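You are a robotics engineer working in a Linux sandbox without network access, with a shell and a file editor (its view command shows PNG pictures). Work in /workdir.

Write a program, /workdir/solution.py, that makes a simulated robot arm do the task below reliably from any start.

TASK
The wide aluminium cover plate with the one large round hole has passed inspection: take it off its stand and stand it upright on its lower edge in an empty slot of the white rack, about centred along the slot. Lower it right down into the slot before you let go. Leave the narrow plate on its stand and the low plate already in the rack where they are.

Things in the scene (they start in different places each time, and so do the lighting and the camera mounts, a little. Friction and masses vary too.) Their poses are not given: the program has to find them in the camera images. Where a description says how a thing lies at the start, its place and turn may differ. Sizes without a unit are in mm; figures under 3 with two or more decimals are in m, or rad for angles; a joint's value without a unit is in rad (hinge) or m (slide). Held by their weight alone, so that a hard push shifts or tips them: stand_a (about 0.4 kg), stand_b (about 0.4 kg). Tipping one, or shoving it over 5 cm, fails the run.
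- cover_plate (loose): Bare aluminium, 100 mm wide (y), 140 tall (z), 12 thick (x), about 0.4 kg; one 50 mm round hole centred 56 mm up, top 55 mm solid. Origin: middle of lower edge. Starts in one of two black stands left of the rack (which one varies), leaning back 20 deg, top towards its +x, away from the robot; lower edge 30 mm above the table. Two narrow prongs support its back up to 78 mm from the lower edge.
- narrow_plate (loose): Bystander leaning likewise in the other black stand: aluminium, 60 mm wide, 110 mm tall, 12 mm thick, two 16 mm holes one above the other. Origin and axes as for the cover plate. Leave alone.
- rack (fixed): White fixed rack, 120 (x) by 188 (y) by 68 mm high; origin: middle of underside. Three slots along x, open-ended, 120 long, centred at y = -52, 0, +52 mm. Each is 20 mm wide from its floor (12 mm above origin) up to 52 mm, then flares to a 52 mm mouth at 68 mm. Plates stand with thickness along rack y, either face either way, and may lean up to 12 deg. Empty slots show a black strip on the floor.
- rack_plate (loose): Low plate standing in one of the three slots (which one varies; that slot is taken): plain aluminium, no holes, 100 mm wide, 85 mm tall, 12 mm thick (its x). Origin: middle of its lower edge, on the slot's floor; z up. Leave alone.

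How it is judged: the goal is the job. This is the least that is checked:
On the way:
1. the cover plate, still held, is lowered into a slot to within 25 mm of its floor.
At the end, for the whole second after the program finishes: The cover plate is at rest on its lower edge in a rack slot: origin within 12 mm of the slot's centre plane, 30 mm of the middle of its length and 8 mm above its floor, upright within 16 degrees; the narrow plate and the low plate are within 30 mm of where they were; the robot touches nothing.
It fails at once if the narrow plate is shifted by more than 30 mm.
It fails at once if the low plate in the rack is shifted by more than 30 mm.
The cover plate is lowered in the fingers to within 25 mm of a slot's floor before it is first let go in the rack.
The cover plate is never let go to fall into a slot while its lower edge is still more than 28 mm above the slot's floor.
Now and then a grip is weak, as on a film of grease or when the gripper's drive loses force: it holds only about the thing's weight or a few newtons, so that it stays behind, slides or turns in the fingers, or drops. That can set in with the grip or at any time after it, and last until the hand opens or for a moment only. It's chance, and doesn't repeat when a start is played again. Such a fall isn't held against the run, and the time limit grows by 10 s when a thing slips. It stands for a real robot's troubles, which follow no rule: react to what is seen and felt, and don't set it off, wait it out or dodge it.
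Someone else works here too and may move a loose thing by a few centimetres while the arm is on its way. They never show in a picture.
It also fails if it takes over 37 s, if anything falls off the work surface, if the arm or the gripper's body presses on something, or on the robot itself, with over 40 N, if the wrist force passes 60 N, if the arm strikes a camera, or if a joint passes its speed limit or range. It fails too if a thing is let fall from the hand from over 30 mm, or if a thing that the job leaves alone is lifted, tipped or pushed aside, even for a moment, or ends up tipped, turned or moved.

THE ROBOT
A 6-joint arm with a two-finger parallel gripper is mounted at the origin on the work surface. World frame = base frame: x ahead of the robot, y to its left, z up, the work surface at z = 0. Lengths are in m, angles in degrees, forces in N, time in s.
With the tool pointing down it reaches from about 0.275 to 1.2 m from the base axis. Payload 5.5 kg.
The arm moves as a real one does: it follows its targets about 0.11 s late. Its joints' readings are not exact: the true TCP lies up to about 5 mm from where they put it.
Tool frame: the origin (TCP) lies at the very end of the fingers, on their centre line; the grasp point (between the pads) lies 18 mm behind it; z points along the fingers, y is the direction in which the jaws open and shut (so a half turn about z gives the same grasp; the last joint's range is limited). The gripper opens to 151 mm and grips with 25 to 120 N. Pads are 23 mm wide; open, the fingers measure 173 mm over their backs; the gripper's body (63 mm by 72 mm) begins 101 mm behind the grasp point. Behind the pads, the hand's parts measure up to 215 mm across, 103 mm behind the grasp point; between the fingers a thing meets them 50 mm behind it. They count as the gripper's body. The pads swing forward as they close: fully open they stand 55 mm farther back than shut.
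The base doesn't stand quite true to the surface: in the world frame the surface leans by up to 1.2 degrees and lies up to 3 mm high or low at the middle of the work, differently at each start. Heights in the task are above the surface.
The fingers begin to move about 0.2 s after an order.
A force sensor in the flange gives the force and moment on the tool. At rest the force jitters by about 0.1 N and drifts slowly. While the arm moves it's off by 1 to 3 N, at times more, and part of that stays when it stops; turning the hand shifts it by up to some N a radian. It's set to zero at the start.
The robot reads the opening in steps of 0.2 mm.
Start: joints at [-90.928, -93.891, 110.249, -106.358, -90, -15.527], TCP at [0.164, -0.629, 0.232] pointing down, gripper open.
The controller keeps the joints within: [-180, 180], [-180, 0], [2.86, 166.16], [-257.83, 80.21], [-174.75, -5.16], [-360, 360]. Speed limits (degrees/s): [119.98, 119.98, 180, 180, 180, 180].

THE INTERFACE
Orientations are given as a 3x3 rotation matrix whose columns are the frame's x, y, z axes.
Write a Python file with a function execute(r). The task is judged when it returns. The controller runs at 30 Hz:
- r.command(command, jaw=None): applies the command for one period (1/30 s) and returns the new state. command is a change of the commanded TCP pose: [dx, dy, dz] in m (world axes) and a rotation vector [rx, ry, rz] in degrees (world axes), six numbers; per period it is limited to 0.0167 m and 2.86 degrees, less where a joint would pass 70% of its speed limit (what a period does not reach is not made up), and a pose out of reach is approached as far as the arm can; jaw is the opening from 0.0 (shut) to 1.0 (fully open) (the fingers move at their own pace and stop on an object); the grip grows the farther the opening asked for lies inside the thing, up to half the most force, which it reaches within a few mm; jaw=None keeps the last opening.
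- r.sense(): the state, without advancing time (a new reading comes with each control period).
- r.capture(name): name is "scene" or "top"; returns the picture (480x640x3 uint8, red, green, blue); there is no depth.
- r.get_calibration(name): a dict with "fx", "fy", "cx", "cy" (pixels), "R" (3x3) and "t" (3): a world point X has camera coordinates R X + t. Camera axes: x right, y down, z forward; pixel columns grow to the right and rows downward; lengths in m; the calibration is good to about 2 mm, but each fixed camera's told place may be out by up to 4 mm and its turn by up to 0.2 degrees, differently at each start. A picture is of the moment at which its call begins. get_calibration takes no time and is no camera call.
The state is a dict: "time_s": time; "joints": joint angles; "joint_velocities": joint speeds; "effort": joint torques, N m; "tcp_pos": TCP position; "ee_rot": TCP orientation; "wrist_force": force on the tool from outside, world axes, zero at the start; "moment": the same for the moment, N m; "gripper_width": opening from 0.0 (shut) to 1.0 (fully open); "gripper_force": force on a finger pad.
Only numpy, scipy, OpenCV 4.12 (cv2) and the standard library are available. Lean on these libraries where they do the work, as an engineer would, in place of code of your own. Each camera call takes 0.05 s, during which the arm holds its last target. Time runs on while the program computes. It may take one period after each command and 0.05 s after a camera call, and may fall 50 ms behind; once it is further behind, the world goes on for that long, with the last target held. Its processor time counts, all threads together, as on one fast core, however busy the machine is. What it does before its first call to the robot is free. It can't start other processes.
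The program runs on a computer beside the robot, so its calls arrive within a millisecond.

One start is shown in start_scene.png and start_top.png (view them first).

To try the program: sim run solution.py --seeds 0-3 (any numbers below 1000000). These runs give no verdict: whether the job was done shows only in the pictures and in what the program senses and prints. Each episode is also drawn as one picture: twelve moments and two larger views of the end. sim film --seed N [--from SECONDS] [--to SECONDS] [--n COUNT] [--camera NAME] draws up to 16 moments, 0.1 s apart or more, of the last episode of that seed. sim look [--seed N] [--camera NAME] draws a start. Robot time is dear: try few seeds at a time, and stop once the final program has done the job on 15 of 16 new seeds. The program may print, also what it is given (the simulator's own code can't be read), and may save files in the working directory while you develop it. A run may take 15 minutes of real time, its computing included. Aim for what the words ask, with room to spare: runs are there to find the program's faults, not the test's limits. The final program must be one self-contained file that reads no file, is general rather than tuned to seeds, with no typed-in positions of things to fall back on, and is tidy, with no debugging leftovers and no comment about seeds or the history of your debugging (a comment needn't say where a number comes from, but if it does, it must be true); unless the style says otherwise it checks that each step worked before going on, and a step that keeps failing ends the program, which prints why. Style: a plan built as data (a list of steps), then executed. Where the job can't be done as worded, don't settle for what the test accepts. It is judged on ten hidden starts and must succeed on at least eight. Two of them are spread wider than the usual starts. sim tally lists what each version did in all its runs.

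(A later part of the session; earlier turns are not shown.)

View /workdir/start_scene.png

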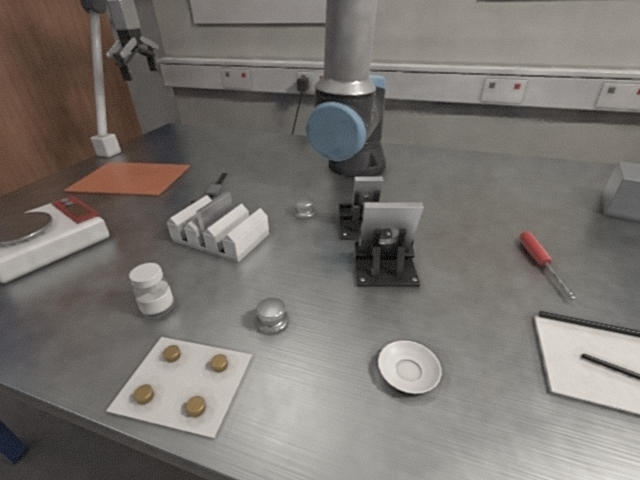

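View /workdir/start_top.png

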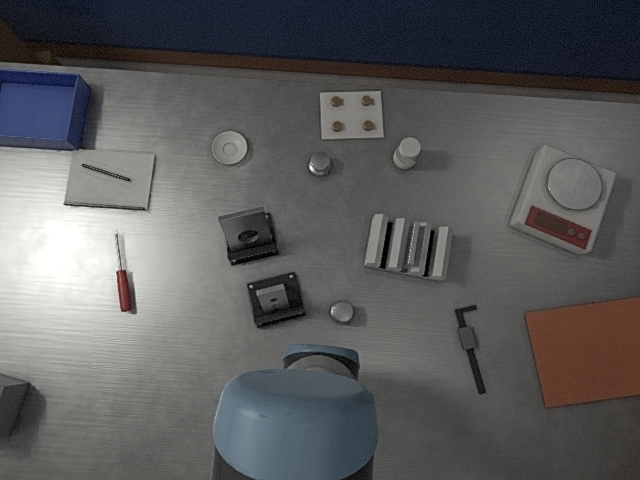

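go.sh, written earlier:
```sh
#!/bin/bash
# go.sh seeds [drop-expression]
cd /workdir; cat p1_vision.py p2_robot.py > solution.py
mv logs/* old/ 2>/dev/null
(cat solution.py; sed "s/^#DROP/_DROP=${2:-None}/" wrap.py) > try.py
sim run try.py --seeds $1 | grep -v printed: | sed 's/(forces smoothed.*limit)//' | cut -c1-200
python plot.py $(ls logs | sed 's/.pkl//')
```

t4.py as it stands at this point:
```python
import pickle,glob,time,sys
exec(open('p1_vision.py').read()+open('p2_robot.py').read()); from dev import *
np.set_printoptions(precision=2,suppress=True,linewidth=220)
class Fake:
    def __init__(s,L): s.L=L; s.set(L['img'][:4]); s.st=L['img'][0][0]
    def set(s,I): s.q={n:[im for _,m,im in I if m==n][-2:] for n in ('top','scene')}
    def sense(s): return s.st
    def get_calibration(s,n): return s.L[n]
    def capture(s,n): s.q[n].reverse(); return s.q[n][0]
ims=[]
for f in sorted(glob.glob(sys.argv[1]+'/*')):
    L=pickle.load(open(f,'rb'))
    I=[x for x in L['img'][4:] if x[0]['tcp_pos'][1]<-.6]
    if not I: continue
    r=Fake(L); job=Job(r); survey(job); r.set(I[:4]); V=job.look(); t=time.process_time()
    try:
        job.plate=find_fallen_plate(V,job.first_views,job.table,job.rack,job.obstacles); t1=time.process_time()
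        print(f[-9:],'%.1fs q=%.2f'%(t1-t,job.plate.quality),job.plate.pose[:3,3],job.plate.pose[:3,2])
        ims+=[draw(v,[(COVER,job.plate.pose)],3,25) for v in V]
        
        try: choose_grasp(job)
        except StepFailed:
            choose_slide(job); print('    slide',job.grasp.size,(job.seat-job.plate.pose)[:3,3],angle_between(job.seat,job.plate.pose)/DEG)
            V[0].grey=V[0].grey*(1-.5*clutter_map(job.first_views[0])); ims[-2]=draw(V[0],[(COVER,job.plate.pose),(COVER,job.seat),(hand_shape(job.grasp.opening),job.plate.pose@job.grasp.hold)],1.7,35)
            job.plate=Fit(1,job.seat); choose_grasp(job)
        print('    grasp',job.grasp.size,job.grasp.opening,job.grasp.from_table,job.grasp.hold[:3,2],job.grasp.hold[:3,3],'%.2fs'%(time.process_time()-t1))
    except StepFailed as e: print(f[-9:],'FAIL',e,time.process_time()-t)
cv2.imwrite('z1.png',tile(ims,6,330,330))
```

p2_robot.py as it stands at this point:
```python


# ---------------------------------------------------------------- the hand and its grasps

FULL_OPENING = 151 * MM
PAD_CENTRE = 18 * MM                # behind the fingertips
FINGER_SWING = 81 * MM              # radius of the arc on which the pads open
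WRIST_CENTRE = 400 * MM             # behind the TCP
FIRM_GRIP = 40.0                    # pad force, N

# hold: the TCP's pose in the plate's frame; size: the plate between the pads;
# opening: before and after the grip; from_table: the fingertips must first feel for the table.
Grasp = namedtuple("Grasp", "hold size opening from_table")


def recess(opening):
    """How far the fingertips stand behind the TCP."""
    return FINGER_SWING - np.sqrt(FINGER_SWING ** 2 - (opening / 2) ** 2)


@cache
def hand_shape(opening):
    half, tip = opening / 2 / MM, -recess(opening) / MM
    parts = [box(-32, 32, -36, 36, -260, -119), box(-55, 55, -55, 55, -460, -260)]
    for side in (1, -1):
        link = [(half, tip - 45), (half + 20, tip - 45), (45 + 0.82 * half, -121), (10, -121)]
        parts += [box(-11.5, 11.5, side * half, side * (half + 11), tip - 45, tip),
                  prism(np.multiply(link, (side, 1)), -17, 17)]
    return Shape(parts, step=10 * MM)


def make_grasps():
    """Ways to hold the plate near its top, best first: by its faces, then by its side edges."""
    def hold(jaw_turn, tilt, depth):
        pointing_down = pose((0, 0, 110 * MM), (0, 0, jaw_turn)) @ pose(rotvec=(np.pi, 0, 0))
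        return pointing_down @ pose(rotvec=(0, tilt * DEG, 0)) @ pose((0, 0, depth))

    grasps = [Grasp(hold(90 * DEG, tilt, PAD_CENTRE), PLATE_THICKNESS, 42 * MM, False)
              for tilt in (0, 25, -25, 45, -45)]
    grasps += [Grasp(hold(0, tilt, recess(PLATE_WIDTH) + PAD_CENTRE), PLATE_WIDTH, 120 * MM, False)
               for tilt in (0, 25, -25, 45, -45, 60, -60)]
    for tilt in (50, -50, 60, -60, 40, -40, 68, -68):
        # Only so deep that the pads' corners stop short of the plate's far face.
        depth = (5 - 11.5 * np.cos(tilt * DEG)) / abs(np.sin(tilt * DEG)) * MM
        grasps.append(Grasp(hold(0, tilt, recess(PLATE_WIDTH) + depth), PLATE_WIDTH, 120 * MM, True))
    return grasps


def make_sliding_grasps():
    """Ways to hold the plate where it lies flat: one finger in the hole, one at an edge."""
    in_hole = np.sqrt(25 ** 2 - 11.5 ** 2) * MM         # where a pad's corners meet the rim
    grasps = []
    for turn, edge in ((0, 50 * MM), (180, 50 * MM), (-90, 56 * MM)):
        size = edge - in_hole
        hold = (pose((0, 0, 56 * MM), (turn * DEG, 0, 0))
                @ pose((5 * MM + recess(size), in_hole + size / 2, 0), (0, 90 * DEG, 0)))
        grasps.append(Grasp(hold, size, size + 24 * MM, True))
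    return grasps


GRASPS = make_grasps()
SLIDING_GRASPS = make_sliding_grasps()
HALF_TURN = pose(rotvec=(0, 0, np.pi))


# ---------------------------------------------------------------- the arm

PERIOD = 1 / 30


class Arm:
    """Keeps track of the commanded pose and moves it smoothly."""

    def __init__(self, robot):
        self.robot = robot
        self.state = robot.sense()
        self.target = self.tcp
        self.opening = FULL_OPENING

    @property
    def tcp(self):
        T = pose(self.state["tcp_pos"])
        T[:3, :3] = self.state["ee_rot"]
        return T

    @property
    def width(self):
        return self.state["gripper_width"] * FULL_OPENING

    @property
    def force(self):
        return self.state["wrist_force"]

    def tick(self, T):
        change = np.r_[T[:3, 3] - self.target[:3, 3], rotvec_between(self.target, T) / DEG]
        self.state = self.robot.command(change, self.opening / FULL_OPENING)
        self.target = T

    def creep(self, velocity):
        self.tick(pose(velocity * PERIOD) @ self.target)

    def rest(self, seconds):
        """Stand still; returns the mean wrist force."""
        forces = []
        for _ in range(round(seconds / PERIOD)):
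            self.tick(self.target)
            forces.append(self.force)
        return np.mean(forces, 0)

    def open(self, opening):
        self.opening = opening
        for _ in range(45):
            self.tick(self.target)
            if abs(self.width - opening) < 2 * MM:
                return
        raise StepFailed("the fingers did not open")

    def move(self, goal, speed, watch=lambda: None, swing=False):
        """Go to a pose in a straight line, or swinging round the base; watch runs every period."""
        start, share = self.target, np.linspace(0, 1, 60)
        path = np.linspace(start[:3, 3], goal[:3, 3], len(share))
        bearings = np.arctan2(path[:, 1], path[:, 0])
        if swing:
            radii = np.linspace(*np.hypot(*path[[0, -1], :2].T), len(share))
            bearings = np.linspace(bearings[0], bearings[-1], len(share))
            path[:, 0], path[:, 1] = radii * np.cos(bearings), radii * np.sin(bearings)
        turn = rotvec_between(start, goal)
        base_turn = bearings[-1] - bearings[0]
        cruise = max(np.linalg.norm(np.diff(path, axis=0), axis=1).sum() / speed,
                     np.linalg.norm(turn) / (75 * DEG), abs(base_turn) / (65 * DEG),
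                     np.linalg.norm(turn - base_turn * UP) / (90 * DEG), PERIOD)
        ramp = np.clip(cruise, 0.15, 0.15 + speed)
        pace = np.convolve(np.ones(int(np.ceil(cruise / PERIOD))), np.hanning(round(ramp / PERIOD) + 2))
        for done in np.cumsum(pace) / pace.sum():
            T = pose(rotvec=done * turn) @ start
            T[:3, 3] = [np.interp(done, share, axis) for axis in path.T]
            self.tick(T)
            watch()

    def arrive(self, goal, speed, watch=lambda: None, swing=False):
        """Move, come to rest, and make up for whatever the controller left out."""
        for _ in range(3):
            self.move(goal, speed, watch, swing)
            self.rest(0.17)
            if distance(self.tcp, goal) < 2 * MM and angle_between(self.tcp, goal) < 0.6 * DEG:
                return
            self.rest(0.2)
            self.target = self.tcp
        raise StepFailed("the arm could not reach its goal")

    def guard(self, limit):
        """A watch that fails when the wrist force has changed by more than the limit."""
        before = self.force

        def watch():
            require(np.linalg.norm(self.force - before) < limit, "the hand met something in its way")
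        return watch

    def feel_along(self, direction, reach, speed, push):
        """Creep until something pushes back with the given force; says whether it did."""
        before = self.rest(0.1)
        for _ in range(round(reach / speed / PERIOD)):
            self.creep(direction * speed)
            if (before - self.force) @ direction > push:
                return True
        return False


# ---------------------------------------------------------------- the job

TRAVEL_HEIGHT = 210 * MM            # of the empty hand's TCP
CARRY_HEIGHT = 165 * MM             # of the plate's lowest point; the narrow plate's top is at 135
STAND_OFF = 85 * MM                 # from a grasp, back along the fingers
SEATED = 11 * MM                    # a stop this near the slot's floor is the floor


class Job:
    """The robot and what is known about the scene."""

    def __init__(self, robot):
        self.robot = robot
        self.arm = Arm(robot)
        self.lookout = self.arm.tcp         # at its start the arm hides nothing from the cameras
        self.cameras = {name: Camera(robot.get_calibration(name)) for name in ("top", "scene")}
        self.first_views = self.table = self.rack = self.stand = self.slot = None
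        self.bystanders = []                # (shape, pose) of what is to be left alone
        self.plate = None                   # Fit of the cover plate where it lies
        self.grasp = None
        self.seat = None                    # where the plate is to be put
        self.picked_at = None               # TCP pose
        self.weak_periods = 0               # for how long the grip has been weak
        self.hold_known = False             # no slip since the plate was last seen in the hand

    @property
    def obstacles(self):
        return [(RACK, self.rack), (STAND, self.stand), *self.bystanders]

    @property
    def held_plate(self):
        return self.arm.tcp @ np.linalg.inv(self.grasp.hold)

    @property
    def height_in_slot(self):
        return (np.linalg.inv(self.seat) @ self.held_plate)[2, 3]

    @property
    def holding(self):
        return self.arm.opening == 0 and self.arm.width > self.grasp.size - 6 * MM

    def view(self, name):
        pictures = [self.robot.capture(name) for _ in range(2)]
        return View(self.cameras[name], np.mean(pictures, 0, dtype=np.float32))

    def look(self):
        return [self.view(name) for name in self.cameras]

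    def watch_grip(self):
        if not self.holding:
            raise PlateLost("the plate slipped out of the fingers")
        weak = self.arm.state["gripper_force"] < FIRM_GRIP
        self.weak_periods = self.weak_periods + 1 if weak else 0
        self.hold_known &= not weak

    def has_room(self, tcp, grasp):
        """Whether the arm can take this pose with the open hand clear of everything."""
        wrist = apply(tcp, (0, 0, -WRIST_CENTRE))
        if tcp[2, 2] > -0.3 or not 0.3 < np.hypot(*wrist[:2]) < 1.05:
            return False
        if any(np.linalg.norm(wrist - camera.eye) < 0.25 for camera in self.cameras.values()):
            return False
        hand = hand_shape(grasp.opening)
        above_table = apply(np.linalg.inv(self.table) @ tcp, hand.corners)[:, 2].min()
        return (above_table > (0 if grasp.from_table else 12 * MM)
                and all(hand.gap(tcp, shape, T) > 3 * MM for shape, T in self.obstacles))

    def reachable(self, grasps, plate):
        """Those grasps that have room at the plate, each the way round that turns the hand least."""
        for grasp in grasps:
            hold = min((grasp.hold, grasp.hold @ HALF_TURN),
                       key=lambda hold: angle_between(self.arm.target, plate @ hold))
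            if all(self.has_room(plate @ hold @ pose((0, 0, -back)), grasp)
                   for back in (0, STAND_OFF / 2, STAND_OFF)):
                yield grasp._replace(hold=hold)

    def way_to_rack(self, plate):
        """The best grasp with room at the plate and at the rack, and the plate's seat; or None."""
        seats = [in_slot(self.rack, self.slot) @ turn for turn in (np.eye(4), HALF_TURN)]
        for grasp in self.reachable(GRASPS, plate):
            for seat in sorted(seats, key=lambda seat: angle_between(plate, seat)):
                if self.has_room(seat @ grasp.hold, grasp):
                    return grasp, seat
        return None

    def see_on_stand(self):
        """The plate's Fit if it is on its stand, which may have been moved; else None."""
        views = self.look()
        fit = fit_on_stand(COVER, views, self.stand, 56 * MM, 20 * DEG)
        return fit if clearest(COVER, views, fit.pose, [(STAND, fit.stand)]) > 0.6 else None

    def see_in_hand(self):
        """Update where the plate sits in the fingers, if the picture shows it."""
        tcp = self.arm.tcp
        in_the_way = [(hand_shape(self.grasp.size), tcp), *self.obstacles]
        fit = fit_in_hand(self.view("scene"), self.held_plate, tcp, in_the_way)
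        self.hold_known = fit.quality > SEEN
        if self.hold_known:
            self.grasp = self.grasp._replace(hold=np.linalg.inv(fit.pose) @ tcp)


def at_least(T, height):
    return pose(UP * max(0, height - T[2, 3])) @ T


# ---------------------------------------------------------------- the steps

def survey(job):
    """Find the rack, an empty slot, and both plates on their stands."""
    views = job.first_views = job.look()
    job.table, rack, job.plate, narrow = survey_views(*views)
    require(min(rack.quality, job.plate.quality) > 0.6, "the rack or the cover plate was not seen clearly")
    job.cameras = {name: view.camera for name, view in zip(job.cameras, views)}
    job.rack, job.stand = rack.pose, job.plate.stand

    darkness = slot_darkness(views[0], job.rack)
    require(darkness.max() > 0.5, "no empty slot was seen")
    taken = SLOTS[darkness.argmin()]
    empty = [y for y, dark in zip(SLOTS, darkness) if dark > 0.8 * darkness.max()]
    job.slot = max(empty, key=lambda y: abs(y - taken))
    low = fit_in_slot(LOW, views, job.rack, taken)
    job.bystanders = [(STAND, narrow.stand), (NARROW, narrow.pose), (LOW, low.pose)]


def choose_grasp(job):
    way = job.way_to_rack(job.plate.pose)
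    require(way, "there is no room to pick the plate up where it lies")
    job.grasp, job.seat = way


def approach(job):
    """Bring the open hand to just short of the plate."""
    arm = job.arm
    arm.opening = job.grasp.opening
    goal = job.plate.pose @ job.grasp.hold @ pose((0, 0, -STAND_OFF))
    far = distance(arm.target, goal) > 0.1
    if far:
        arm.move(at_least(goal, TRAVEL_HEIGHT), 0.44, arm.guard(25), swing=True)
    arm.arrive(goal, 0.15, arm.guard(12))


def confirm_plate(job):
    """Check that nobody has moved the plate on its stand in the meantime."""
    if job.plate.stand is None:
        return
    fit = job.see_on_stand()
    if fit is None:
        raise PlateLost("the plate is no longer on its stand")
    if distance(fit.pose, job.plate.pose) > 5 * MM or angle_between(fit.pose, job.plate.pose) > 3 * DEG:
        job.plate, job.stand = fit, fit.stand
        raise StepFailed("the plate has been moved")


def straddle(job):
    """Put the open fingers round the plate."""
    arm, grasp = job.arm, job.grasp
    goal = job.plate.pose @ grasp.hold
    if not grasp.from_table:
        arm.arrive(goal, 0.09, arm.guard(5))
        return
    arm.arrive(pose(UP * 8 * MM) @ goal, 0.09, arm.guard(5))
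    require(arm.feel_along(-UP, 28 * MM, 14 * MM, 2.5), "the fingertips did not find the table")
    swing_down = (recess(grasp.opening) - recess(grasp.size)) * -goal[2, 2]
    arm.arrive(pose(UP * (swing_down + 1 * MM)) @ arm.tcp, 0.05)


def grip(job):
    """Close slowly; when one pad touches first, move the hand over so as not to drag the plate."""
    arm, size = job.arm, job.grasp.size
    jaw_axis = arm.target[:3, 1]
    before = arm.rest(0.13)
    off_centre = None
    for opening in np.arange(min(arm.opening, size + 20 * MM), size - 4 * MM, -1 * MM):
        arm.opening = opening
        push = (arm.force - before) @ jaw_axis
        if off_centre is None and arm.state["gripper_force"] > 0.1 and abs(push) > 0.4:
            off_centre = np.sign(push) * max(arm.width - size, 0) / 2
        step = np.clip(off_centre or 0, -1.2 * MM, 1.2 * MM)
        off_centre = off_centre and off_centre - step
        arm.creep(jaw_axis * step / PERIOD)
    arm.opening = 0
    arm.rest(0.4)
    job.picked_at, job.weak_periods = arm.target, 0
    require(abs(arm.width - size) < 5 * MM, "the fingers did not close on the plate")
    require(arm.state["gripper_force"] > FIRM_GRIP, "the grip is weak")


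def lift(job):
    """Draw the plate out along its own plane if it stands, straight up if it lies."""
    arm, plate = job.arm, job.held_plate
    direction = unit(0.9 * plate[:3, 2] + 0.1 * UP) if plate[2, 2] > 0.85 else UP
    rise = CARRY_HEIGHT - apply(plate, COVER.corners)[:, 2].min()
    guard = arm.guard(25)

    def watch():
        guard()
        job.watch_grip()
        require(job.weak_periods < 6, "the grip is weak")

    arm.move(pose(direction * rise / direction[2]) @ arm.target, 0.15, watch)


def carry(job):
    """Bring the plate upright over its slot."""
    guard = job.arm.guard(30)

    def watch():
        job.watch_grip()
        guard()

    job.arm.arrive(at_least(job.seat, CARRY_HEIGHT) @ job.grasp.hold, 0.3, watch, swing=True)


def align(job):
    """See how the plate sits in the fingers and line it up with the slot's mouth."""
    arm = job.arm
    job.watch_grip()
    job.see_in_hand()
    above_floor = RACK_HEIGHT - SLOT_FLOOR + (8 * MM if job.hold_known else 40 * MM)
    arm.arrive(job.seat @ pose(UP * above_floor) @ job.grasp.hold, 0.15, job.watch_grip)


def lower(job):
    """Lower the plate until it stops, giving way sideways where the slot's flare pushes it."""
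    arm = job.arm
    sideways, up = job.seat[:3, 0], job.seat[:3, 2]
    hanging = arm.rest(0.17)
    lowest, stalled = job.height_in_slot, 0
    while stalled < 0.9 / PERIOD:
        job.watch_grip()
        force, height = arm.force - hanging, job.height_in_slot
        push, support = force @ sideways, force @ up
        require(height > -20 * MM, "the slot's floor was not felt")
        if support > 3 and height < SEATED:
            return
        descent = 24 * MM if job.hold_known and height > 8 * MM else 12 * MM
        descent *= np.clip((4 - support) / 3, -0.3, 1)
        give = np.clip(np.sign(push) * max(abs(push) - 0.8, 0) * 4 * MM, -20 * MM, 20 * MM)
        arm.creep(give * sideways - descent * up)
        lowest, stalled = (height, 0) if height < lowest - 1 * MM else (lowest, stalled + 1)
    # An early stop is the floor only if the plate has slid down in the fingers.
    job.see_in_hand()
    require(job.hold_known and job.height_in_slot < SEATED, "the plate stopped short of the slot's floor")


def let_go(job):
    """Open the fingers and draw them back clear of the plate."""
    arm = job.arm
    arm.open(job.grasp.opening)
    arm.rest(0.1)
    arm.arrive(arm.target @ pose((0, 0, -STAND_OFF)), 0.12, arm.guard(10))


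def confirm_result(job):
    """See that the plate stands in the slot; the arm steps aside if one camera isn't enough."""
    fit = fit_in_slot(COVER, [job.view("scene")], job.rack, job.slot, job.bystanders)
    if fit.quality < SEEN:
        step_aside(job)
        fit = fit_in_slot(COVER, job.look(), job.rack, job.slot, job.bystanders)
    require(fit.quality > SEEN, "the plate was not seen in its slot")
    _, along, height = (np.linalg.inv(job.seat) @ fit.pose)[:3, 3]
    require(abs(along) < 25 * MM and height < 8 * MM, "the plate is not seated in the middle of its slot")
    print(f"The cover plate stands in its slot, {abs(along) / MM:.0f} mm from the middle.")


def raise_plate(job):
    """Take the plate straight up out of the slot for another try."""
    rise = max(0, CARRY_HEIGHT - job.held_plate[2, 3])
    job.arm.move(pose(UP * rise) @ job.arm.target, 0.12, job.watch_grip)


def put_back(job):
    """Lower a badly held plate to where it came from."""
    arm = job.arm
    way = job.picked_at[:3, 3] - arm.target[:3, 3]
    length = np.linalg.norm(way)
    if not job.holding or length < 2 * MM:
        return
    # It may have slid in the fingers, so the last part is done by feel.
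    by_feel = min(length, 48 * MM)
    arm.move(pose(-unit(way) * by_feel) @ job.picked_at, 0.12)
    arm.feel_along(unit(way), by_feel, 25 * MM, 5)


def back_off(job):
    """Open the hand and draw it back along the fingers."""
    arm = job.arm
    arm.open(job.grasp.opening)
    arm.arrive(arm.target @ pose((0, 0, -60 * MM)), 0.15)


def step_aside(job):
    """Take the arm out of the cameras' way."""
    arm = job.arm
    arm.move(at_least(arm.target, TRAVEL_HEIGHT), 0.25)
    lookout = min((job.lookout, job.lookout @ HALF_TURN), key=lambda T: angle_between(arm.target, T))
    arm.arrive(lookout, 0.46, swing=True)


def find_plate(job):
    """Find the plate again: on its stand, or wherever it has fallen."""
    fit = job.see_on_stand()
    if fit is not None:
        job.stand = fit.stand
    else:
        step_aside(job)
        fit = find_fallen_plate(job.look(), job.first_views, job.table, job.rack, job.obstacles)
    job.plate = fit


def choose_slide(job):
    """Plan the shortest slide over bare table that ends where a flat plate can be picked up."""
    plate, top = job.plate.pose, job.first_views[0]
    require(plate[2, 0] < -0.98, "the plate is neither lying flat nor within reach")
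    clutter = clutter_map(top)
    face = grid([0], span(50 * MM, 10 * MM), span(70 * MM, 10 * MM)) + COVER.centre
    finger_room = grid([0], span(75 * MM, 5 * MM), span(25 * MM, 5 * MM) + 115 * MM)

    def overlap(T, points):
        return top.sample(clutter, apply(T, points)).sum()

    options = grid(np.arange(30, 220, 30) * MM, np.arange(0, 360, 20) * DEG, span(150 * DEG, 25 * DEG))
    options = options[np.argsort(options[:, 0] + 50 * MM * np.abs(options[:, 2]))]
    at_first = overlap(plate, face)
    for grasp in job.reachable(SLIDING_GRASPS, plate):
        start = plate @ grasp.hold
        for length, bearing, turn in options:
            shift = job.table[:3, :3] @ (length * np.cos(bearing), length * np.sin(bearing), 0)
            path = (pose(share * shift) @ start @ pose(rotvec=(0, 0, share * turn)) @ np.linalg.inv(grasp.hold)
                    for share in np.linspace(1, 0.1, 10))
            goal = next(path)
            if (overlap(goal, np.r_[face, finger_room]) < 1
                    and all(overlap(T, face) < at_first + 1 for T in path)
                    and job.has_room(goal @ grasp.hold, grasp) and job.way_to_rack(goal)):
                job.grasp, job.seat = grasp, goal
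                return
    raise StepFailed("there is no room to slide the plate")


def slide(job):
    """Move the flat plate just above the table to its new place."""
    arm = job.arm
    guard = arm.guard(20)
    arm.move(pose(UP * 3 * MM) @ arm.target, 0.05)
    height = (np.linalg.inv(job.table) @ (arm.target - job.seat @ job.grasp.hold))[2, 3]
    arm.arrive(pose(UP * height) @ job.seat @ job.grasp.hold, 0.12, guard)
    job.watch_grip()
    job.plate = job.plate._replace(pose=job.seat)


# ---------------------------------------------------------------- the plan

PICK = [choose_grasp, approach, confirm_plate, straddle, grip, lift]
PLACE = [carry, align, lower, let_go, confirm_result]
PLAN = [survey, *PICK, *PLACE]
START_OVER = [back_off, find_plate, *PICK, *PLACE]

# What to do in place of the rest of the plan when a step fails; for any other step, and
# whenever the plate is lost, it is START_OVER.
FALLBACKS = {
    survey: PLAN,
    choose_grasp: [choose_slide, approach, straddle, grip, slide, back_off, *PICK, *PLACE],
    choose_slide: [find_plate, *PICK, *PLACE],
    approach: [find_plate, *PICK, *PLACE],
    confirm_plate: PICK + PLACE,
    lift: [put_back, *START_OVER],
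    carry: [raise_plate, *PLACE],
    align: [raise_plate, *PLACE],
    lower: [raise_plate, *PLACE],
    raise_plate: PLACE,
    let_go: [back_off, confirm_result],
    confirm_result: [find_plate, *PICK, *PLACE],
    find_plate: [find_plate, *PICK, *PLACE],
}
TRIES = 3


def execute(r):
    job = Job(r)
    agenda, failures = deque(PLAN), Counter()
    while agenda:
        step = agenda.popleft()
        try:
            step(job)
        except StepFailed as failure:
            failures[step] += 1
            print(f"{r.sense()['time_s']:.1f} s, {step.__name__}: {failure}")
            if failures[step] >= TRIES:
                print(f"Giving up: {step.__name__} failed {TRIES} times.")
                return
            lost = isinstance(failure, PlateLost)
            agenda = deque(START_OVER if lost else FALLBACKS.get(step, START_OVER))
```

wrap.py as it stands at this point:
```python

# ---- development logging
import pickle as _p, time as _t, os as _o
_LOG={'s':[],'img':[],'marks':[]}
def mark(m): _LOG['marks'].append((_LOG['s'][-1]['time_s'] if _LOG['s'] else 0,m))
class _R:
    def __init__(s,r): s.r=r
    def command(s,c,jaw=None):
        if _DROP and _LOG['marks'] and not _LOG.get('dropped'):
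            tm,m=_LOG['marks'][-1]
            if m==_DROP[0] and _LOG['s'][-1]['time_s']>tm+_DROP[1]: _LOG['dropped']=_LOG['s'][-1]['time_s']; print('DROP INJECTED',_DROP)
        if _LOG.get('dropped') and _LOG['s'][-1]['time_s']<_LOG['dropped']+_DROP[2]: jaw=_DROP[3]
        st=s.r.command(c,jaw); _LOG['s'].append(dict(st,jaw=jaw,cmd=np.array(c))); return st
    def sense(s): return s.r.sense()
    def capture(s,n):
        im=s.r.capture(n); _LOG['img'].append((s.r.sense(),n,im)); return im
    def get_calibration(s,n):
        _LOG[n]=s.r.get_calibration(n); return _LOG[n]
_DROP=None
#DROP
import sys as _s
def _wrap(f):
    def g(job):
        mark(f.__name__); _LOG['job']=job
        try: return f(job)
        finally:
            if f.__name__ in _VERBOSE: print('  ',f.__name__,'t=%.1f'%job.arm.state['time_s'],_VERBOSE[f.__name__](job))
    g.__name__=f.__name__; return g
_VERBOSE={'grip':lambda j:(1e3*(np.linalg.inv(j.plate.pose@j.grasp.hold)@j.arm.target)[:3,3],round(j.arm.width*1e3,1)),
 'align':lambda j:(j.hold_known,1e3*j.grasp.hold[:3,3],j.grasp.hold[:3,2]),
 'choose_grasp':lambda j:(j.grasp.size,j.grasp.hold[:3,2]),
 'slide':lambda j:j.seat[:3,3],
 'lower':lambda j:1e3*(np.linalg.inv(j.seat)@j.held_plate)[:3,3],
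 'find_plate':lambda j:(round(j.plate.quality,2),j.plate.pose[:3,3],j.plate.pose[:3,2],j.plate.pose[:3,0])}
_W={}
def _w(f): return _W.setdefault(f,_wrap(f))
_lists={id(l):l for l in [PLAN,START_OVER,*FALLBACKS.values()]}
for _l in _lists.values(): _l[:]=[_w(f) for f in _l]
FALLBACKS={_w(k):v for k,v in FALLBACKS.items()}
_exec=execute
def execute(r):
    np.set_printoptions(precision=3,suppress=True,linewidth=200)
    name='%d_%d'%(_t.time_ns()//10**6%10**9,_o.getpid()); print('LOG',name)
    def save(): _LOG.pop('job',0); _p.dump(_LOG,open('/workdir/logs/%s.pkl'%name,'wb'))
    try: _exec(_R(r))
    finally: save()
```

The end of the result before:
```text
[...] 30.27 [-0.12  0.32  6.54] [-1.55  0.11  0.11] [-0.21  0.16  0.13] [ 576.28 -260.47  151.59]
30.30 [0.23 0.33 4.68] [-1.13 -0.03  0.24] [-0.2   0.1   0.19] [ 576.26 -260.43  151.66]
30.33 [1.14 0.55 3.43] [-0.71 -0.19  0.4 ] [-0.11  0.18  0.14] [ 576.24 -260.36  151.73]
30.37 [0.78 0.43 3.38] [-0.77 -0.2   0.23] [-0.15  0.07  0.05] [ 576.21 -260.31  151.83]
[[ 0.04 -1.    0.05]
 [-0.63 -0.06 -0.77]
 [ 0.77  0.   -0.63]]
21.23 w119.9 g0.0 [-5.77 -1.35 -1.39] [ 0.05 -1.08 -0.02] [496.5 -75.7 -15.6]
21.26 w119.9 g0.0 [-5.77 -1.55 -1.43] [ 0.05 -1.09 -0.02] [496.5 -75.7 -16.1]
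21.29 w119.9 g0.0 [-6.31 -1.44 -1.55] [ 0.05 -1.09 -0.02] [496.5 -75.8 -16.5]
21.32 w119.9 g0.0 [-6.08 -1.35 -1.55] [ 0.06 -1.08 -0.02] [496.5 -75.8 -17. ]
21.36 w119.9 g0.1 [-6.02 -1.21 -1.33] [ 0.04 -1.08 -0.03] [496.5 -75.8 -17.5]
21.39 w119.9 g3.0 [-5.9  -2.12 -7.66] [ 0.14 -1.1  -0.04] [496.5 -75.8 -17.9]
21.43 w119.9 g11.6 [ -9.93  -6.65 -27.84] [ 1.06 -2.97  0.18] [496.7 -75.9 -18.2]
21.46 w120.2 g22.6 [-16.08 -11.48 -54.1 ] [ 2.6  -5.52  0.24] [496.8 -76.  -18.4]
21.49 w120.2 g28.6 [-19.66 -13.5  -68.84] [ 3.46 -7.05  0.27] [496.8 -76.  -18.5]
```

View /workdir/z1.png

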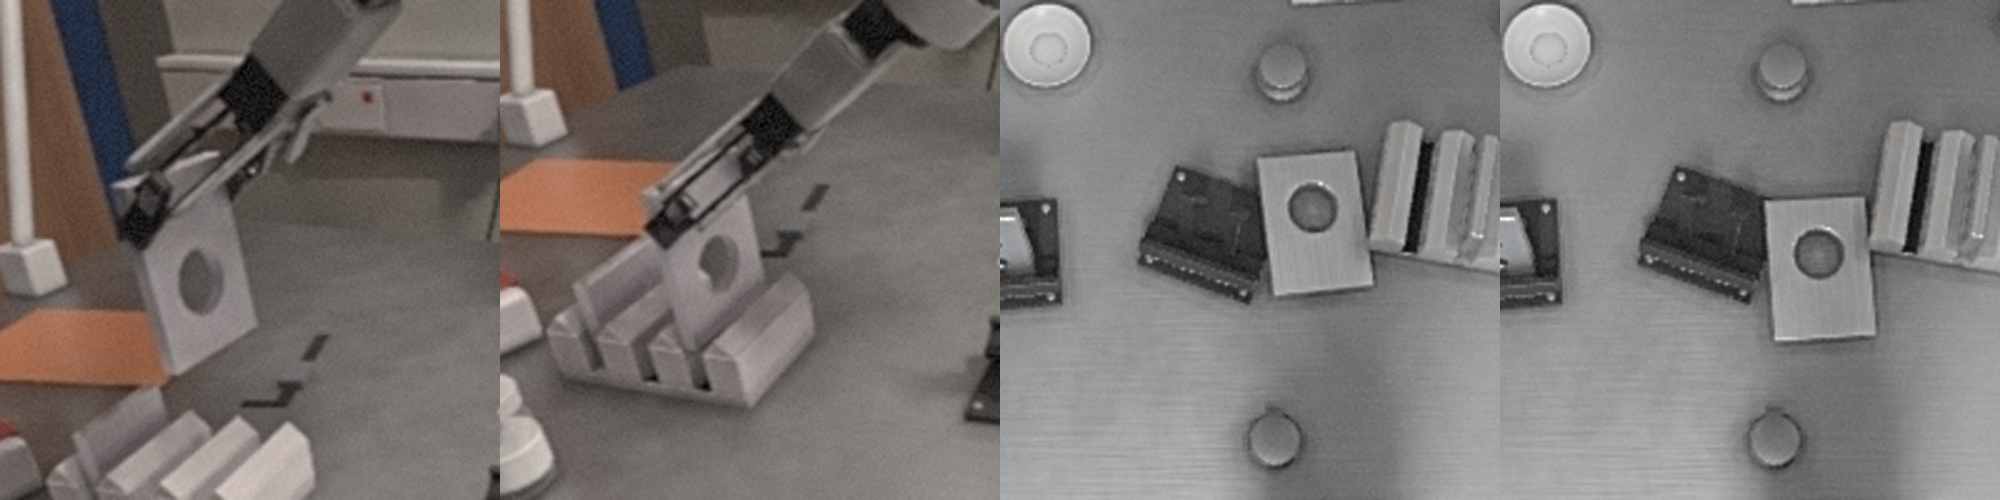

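```bash
cd /workdir; python - <<'E'
s=open('p2_robot.py').read()
def rep(a,b):
    global s
    assert s.count(a)==1,(s.count(a),a); s=s.replace(a,b)
def between(a,b,new):
    global s
    i=s.index(a); j=s.index(b,i); s=s[:i]+new+s[j:]
between('    def feel_along','\n\n# -----','''    def feel_along(self, direction, reach, speed, push, watch=lambda: None):
        """Creep until something pushes back with the given force; says whether it did."""
        before = self.rest(0.1)
        for _ in range(round(reach / speed / PERIOD)):
            self.creep(direction * speed)
            watch()
            if (before - self.force) @ direction > push:
                self.tick(pose(-direction * speed * LAG) @ self.target)
                return True
        return False
''')
rep("PERIOD = 1 / 30\n","PERIOD = 1 / 30\nLAG = 0.11                          # of the arm behind its target\n")
between('    arm.arrive(pose(UP * 8 * MM)','\n\ndef grip','''    # The pads swing forward as they close, so while open they stand higher than at the grasp.
    swing = (recess(grasp.opening) - recess(grasp.size)) * -goal[2, 2]
    arm.arrive(pose(UP * (9 * MM - swing)) @ goal, 0.1, arm.guard(6))
    require(arm.feel_along(-UP, 20 * MM, 6 * MM, 2), "the fingertips did not find the table")
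    arm.move(pose(UP * (swing + 2 * MM)) @ arm.target, 0.05)
    arm.rest(0.1)
''')
rep("arm.arrive(goal, 0.09, arm.guard(5))","arm.arrive(goal, 0.09, arm.guard(6))")
rep('''    arm.opening = 0
    arm.rest(0.4)
''','''    arm.opening = 0
    for _ in range(12):                 # give way as the squeezing pads press the plate down
        arm.creep(UP * 3 * MM * ((arm.force - before) @ UP > 8))
''')
rep("abs(arm.width - size) < 5 * MM","abs(arm.width - size) < 6 * MM")
between('    in_hole = np.sqrt','    grasps = []\n    for turn, edge','    in_hole = 24 * MM                   # from the hole\'s centre to where the pad meets the rim\n')
between('def lower(job)','def let_go','''def lower(job):
    """Lower the plate to the slot's floor; where it lands on the flare, hop towards the middle."""
    arm = job.arm
    sideways, up = job.seat[:3, 0], job.seat[:3, 2]
    hanging = arm.rest(0.17)
    side = 1
    for _ in range(8):
        while (arm.force - hanging) @ up < 3:
            job.watch_grip()
            require(job.height_in_slot > -20 * MM, "the slot's floor was not felt")
            descent = 25 * MM if job.hold_known and job.height_in_slot > 8 * MM else 12 * MM
            push = (arm.force - hanging) @ sideways
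            give = np.sign(push) * np.clip(abs(push) - 0.8, 0, 5) * 4 * MM
            arm.creep(give * sideways - descent * up)
        contact = arm.rest(0.1) - hanging
        job.watch_grip()
        if contact @ up < 2.5:
            continue
        if job.height_in_slot > SEATED and not job.hold_known:
            job.see_in_hand()           # a plate that has slid down meets the floor early
        if job.height_in_slot < SEATED:
            return
        if abs(contact @ sideways) > 0.8:
            side = np.sign(contact @ sideways)
        arm.move(pose(side * 3.5 * MM * sideways + 2 * MM * up) @ arm.target, 0.04)
        arm.rest(0.13)
    raise StepFailed("the plate stopped short of the slot's floor")


''')
between('    by_feel = min','\n\ndef back_off','''    by_feel = min(length, 55 * MM)
    arm.move(pose(-unit(way) * by_feel) @ job.picked_at, 0.12, job.watch_grip)
    arm.feel_along(unit(way), by_feel, 25 * MM, 4, job.watch_grip)
''')
between('def back_off','def step_aside','''def back_off(job):
    """Open the hand and, if it is low, draw it back along the fingers."""
    arm = job.arm
    arm.open(job.grasp.opening)
    if arm.target[2, 3] < TRAVEL_HEIGHT:
        arm.arrive(arm.target @ pose((0, 0, -STAND_OFF)), 0.18)


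''')
rep("arm.arrive(goal, 0.15, arm.guard(12))","arm.arrive(goal, 0.22, arm.guard(12))")
between('    at_first = overlap','    raise StepFailed("there is no room to slide','''    def room(T):
        return min(COVER.gap(T, shape, U) for shape, U in job.obstacles)

    most_overlap, least_room = overlap(plate, face) + 1, min(room(plate) - 1 * MM, 6 * MM)
    for grasp in job.reachable(SLIDING_GRASPS, plate):
        start, plate_in_hand = plate @ grasp.hold, np.linalg.inv(grasp.hold)
        for length, bearing, turn in options:
            shift = job.table[:3, :3] @ (length * np.cos(bearing), length * np.sin(bearing), 0)

            def after(share):
                return pose(share * shift) @ start @ pose(rotvec=(0, 0, share * turn)) @ plate_in_hand

            goal, shares = after(1), np.linspace(0.1, 1, 10)
            if (overlap(goal, np.r_[face, finger_room]) < 1
                    and all(overlap(after(share), face) < most_overlap for share in shares)
                    and job.has_room(goal @ grasp.hold, grasp) and job.way_to_rack(goal)
                    and all(room(after(share)) > least_room for share in shares)):
                job.grasp, job.seat = grasp, goal
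                return
''')
rep('''    guard = arm.guard(20)
    arm.move(pose(UP * 3 * MM) @ arm.target, 0.05)
    height = (np.linalg.inv(job.table) @ (arm.target - job.seat @ job.grasp.hold))[2, 3]
    arm.arrive(pose(UP * height) @ job.seat @ job.grasp.hold, 0.12, guard)
''','''    goal = job.seat @ np.linalg.inv(job.plate.pose) @ arm.target
    arm.arrive(pose(UP * 3 * MM) @ arm.target, 0.05)
    arm.arrive(pose(UP * 3 * MM) @ goal, 0.1, arm.guard(12))
''')
open('p2_robot.py','w').write(s)

s=open('wrap.py').read()
rep("        if _LOG.get('dropped') and","        if _LOG.get('dropped') and jaw>0.05: _LOG['over']=1\n        if _LOG.get('dropped') and not _LOG.get('over') and")
open('wrap.py','w').write(s)
E
./go.sh 26-33 "('carry',0.3+_o.urandom(1)[0]\/255*0.5,0.3,0.11)" | grep -v -e drawn -e 't=0.0'
```

View /workdir/z1.png

```text
seed 26: ran (27.46 s, 6.59 s of it while the program computed)
  peaks : {'wrist_N': 7.91, 'joint_speed': 0.51}
    LOG 216451608_14957
       grip t=7.1 (array([ 0., -0., -0.]), 10.4)
    7.3 s, lift: the grip is weak
       find_plate t=9.2 (np.float64(0.95), array([0.528, 0.07 , 0.029]), array([ 0.341, -0.022,  0.94 ]), array([ 0.937, -0.072, -0.341]))
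       choose_grasp t=9.2 (0.012, array([ 0., -0., -1.]))
       grip t=12.9 (array([ 0., -0.,  0.]), 10.0)
    DROP INJECTED ('carry', 0.48039215686274506, 0.3, 0.11)
    15.3 s, carry: the plate slipped out of the fingers
       find_plate t=18.6 (np.float64(1.05), array([0.573, 0.009, 0.034]), array([-0.999, -0.047,  0.009]), array([-0.036,  0.624, -0.781]))
       choose_grasp t=18.6 (0.012, array([ 0., -0., -1.]))
    20.3 s, choose_grasp: there is no room to pick the plate up where it lies
    20.3 s, choose_slide: the plate is neither lying flat nor within reach
       find_plate t=21.1 (np.float64(1.05), array([0.573, 0.009, 0.034]), array([-0.999, -0.044,  0.002]), array([-0.029,  0.627, -0.779]))
       choose_grasp t=21.1 (0.012, array([ 0., -0., -1.]))
    23.4 s, choose_grasp: there is no room to pick the plate up where it lies
    23.4 s, choose_slide: the plate is neither lying flat nor within reach
       find_plate t=24.2 (np.float64(1.06), array([0.573, 0.009, 0.034]), array([-0.999, -0.049,  0.008]), array([-0.037,  0.625, -0.78 ]))
       choose_grasp t=24.2 (0.012, array([ 0., -0., -1.]))
    26.2 s, choose_grasp: there is no room to pick the plate up where it lies
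    Giving up: choose_grasp failed 3 times.
seed 27: stopped at 37.00 s: out of time (37.0 s, 1.66 s of it while the program computed)
  peaks : {'wrist_N': 11.92, 'joint_speed': 0.43}
    LOG 216451730_14960
       grip t=7.6 (array([0., 0., 0.]), 10.0)
    7.8 s, lift: the grip is weak
       find_plate t=10.2 (np.float64(0.94), array([0.574, 0.27 , 0.033]), array([ 0.33 , -0.086,  0.94 ]), array([ 0.916, -0.21 , -0.341]))
       choose_grasp t=10.2 (0.012, array([ 0., -0., -1.]))
       grip t=13.9 (array([-0.,  0.,  0.]), 10.0)
    DROP INJECTED ('carry', 0.3607843137254902, 0.3, 0.11)
    16.2 s, carry: the plate slipped out of the fingers
       find_plate t=19.7 (np.float64(1.12), array([0.679, 0.193, 0.008]), array([0.304, 0.953, 0.01 ]), array([ 0.003,  0.009, -1.   ]))
       choose_grasp t=19.7 (0.1, array([ 0.766, -0.   , -0.643]))
       grip t=29.4 (array([ 4.993, -0.001, -6.071]), 97.6)
       align t=34.7 (np.True_, array([  8.447,   0.114, 107.675]), array([ 0.764, -0.   , -0.645]))
       lower t=37.0 [-0.006  0.046 12.249]
seed 28: stopped at 15.72 s: the arm or the gripper's body pressed on something with over 40 N (15.72 s, 1.83 s of it while the program computed)
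  peaks : {'wrist_N': 55.87, 'joint_speed': 0.4}
    LOG 216451643_14959
       grip t=7.3 (array([-0.   , -3.447, -0.188]), 10.0)
    DROP INJECTED ('carry', 0.6274509803921569, 0.3, 0.11)
    9.8 s, carry: the plate slipped out of the fingers
       find_plate t=13.0 (np.float64(1.51), array([ 0.421, -0.005,  0.006]), array([-0.736, -0.677, -0.002]), array([ 0.002,  0.001, -1.   ]))
       choose_grasp t=13.0 (0.1, array([ 0.643, -0.   , -0.766]))
    15.7 s, approach: the hand met something in its way
       find_plate t=15.7 (np.float64(1.51), array([ 0.421, -0.005,  0.006]), array([-0.736, -0.677, -0.002]), array([ 0.002,  0.001, -1.   ]))
seed 29: stopped at 37.00 s: out of time (37.0 s, 1.63 s of it while the program computed)
  peaks : {'wrist_N': 18.77, 'joint_speed': 0.67}
    LOG 216451672_14958
       grip t=7.5 (array([ 0. , -1.2,  0. ]), 10.0)
    DROP INJECTED ('carry', 0.6352941176470588, 0.3, 0.11)
    10.1 s, carry: the plate slipped out of the fingers
       find_plate t=13.4 (np.float64(1.56), array([ 0.539, -0.087,  0.005]), array([-0.981, -0.196,  0.008]), array([-0.003, -0.023, -1.   ]))
       choose_grasp t=13.4 (0.012, array([ 0., -0., -1.]))
    14.2 s, choose_grasp: there is no room to pick the plate up where it lies
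       grip t=21.8 (array([-0.043,  0.122, -5.659]), 22.4)
       slide t=23.0 [ 0.562 -0.068  0.005]
       choose_grasp t=24.4 (0.1, array([ 0.927, -0.   , -0.375]))
       grip t=30.1 (array([ 1.602,  0.094, -4.054]), 97.8)
       align t=34.9 (np.True_, array([ 16.083,  -0.279, 102.058]), array([ 0.929,  0.   , -0.37 ]))
       lower t=37.0 [ 0.007 -0.049 18.882]
seed 30: ran (33.01 s, 1.41 s of it while the program computed)
  peaks : {'wrist_N': 21.72, 'joint_speed': 0.58}
    LOG 216470718_17501
       grip t=6.7 (array([0., 0., 0.]), 10.0)
    DROP INJECTED ('carry', 0.7156862745098039, 0.3, 0.11)
    9.3 s, carry: the plate slipped out of the fingers
       find_plate t=12.5 (np.float64(1.21), array([ 0.511, -0.076,  0.006]), array([-0.752, -0.659,  0.008]), array([-0.001, -0.012, -1.   ]))
       choose_grasp t=12.5 (0.1, array([ 0.766, -0.   , -0.643]))
       grip t=22.0 (array([0.407, 0.005, 0.494]), 97.6)
       align t=26.6 (np.True_, array([ 16.12 ,   2.513, 100.668]), array([ 0.759, -0.   , -0.651]))
       lower t=29.9 [ 0.321  0.317 -1.574]
    The cover plate stands in its slot, 1 mm from the middle.
seed 31: ran (33.62 s, 1.52 s of it while the program computed)
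  peaks : {'wrist_N': 20.08, 'joint_speed': 0.56}
    LOG 216491941_20106
       grip t=7.7 (array([0., 0., 0.]), 10.0)
    DROP INJECTED ('carry', 0.503921568627451, 0.3, 0.11)
    10.1 s, carry: the plate slipped out of the fingers
       find_plate t=13.7 (np.float64(1.58), array([ 0.488, -0.141,  0.003]), array([-0.856, -0.517, -0.025]), array([ 0.023,  0.01 , -1.   ]))
       choose_grasp t=13.7 (0.1, array([ 0.766, -0.   , -0.643]))
       grip t=22.5 (array([-2.157, -0.012, -2.444]), 97.6)
       align t=27.3 (np.True_, array([ 10.664,   1.383, 102.986]), array([ 0.764, -0.   , -0.646]))
       lower t=30.6 [ 0.342  0.112 -1.213]
    The cover plate stands in its slot, 1 mm from the middle.
seed 32: stopped at 37.00 s: out of time (37.0 s, 1.52 s of it while the program computed)
  peaks : {'wrist_N': 20.04, 'joint_speed': 0.45}
    LOG 216494355_20109
       grip t=7.6 (array([ 0.  , -6.06,  0.  ]), 11.3)
    7.6 s, grip: the grip is weak
       find_plate t=9.1 (np.float64(0.86), array([0.585, 0.284, 0.031]), array([ 0.323, -0.112,  0.94 ]), array([ 0.888, -0.307, -0.342]))
       choose_grasp t=9.1 (0.012, array([ 0., -0., -1.]))
       grip t=12.7 (array([ 0.   , -5.507, -0.   ]), 10.0)
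    DROP INJECTED ('carry', 0.5235294117647059, 0.3, 0.11)
    15.2 s, carry: the plate slipped out of the fingers
       find_plate t=18.8 (np.float64(1.59), array([ 0.347, -0.03 ,  0.007]), array([ 0.802, -0.597, -0.   ]), array([ 0.,  0., -1.]))
       choose_grasp t=18.8 (0.1, array([ 0.766, -0.   , -0.643]))
       grip t=28.1 (array([-0.167, -0.   , -0.199]), 97.6)
       align t=32.7 (np.True_, array([ 14.621,   3.161, 100.957]), array([ 0.769, -0.   , -0.639]))
       lower t=35.8 [0.303 0.049 0.304]
seed 33: stopped at 37.00 s: out of time (37.0 s, 1.94 s of it while the program computed)
  peaks : {'wrist_N': 20.36, 'joint_speed': 0.7}
    LOG 216497023_20112
       grip t=7.8 (array([-0. , -2.4,  0. ]), 10.0)
    DROP INJECTED ('carry', 0.37450980392156863, 0.3, 0.11)
    10.2 s, carry: the plate slipped out of the fingers
       find_plate t=13.7 (np.float64(1.53), array([0.499, 0.085, 0.005]), array([-0.97 ,  0.245,  0.008]), array([-0.011, -0.008, -1.   ]))
       choose_grasp t=13.7 (0.012, array([ 0., -0., -1.]))
    14.5 s, choose_grasp: there is no room to pick the plate up where it lies
       grip t=22.9 (array([-0.024,  0.029, -2.86 ]), 23.2)
       slide t=24.4 [0.446 0.077 0.005]
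       choose_grasp t=25.8 (0.1, array([ 0.766, -0.   , -0.643]))
       grip t=33.5 (array([ 2.343,  0.046, -2.811]), 97.6)
8 run
```

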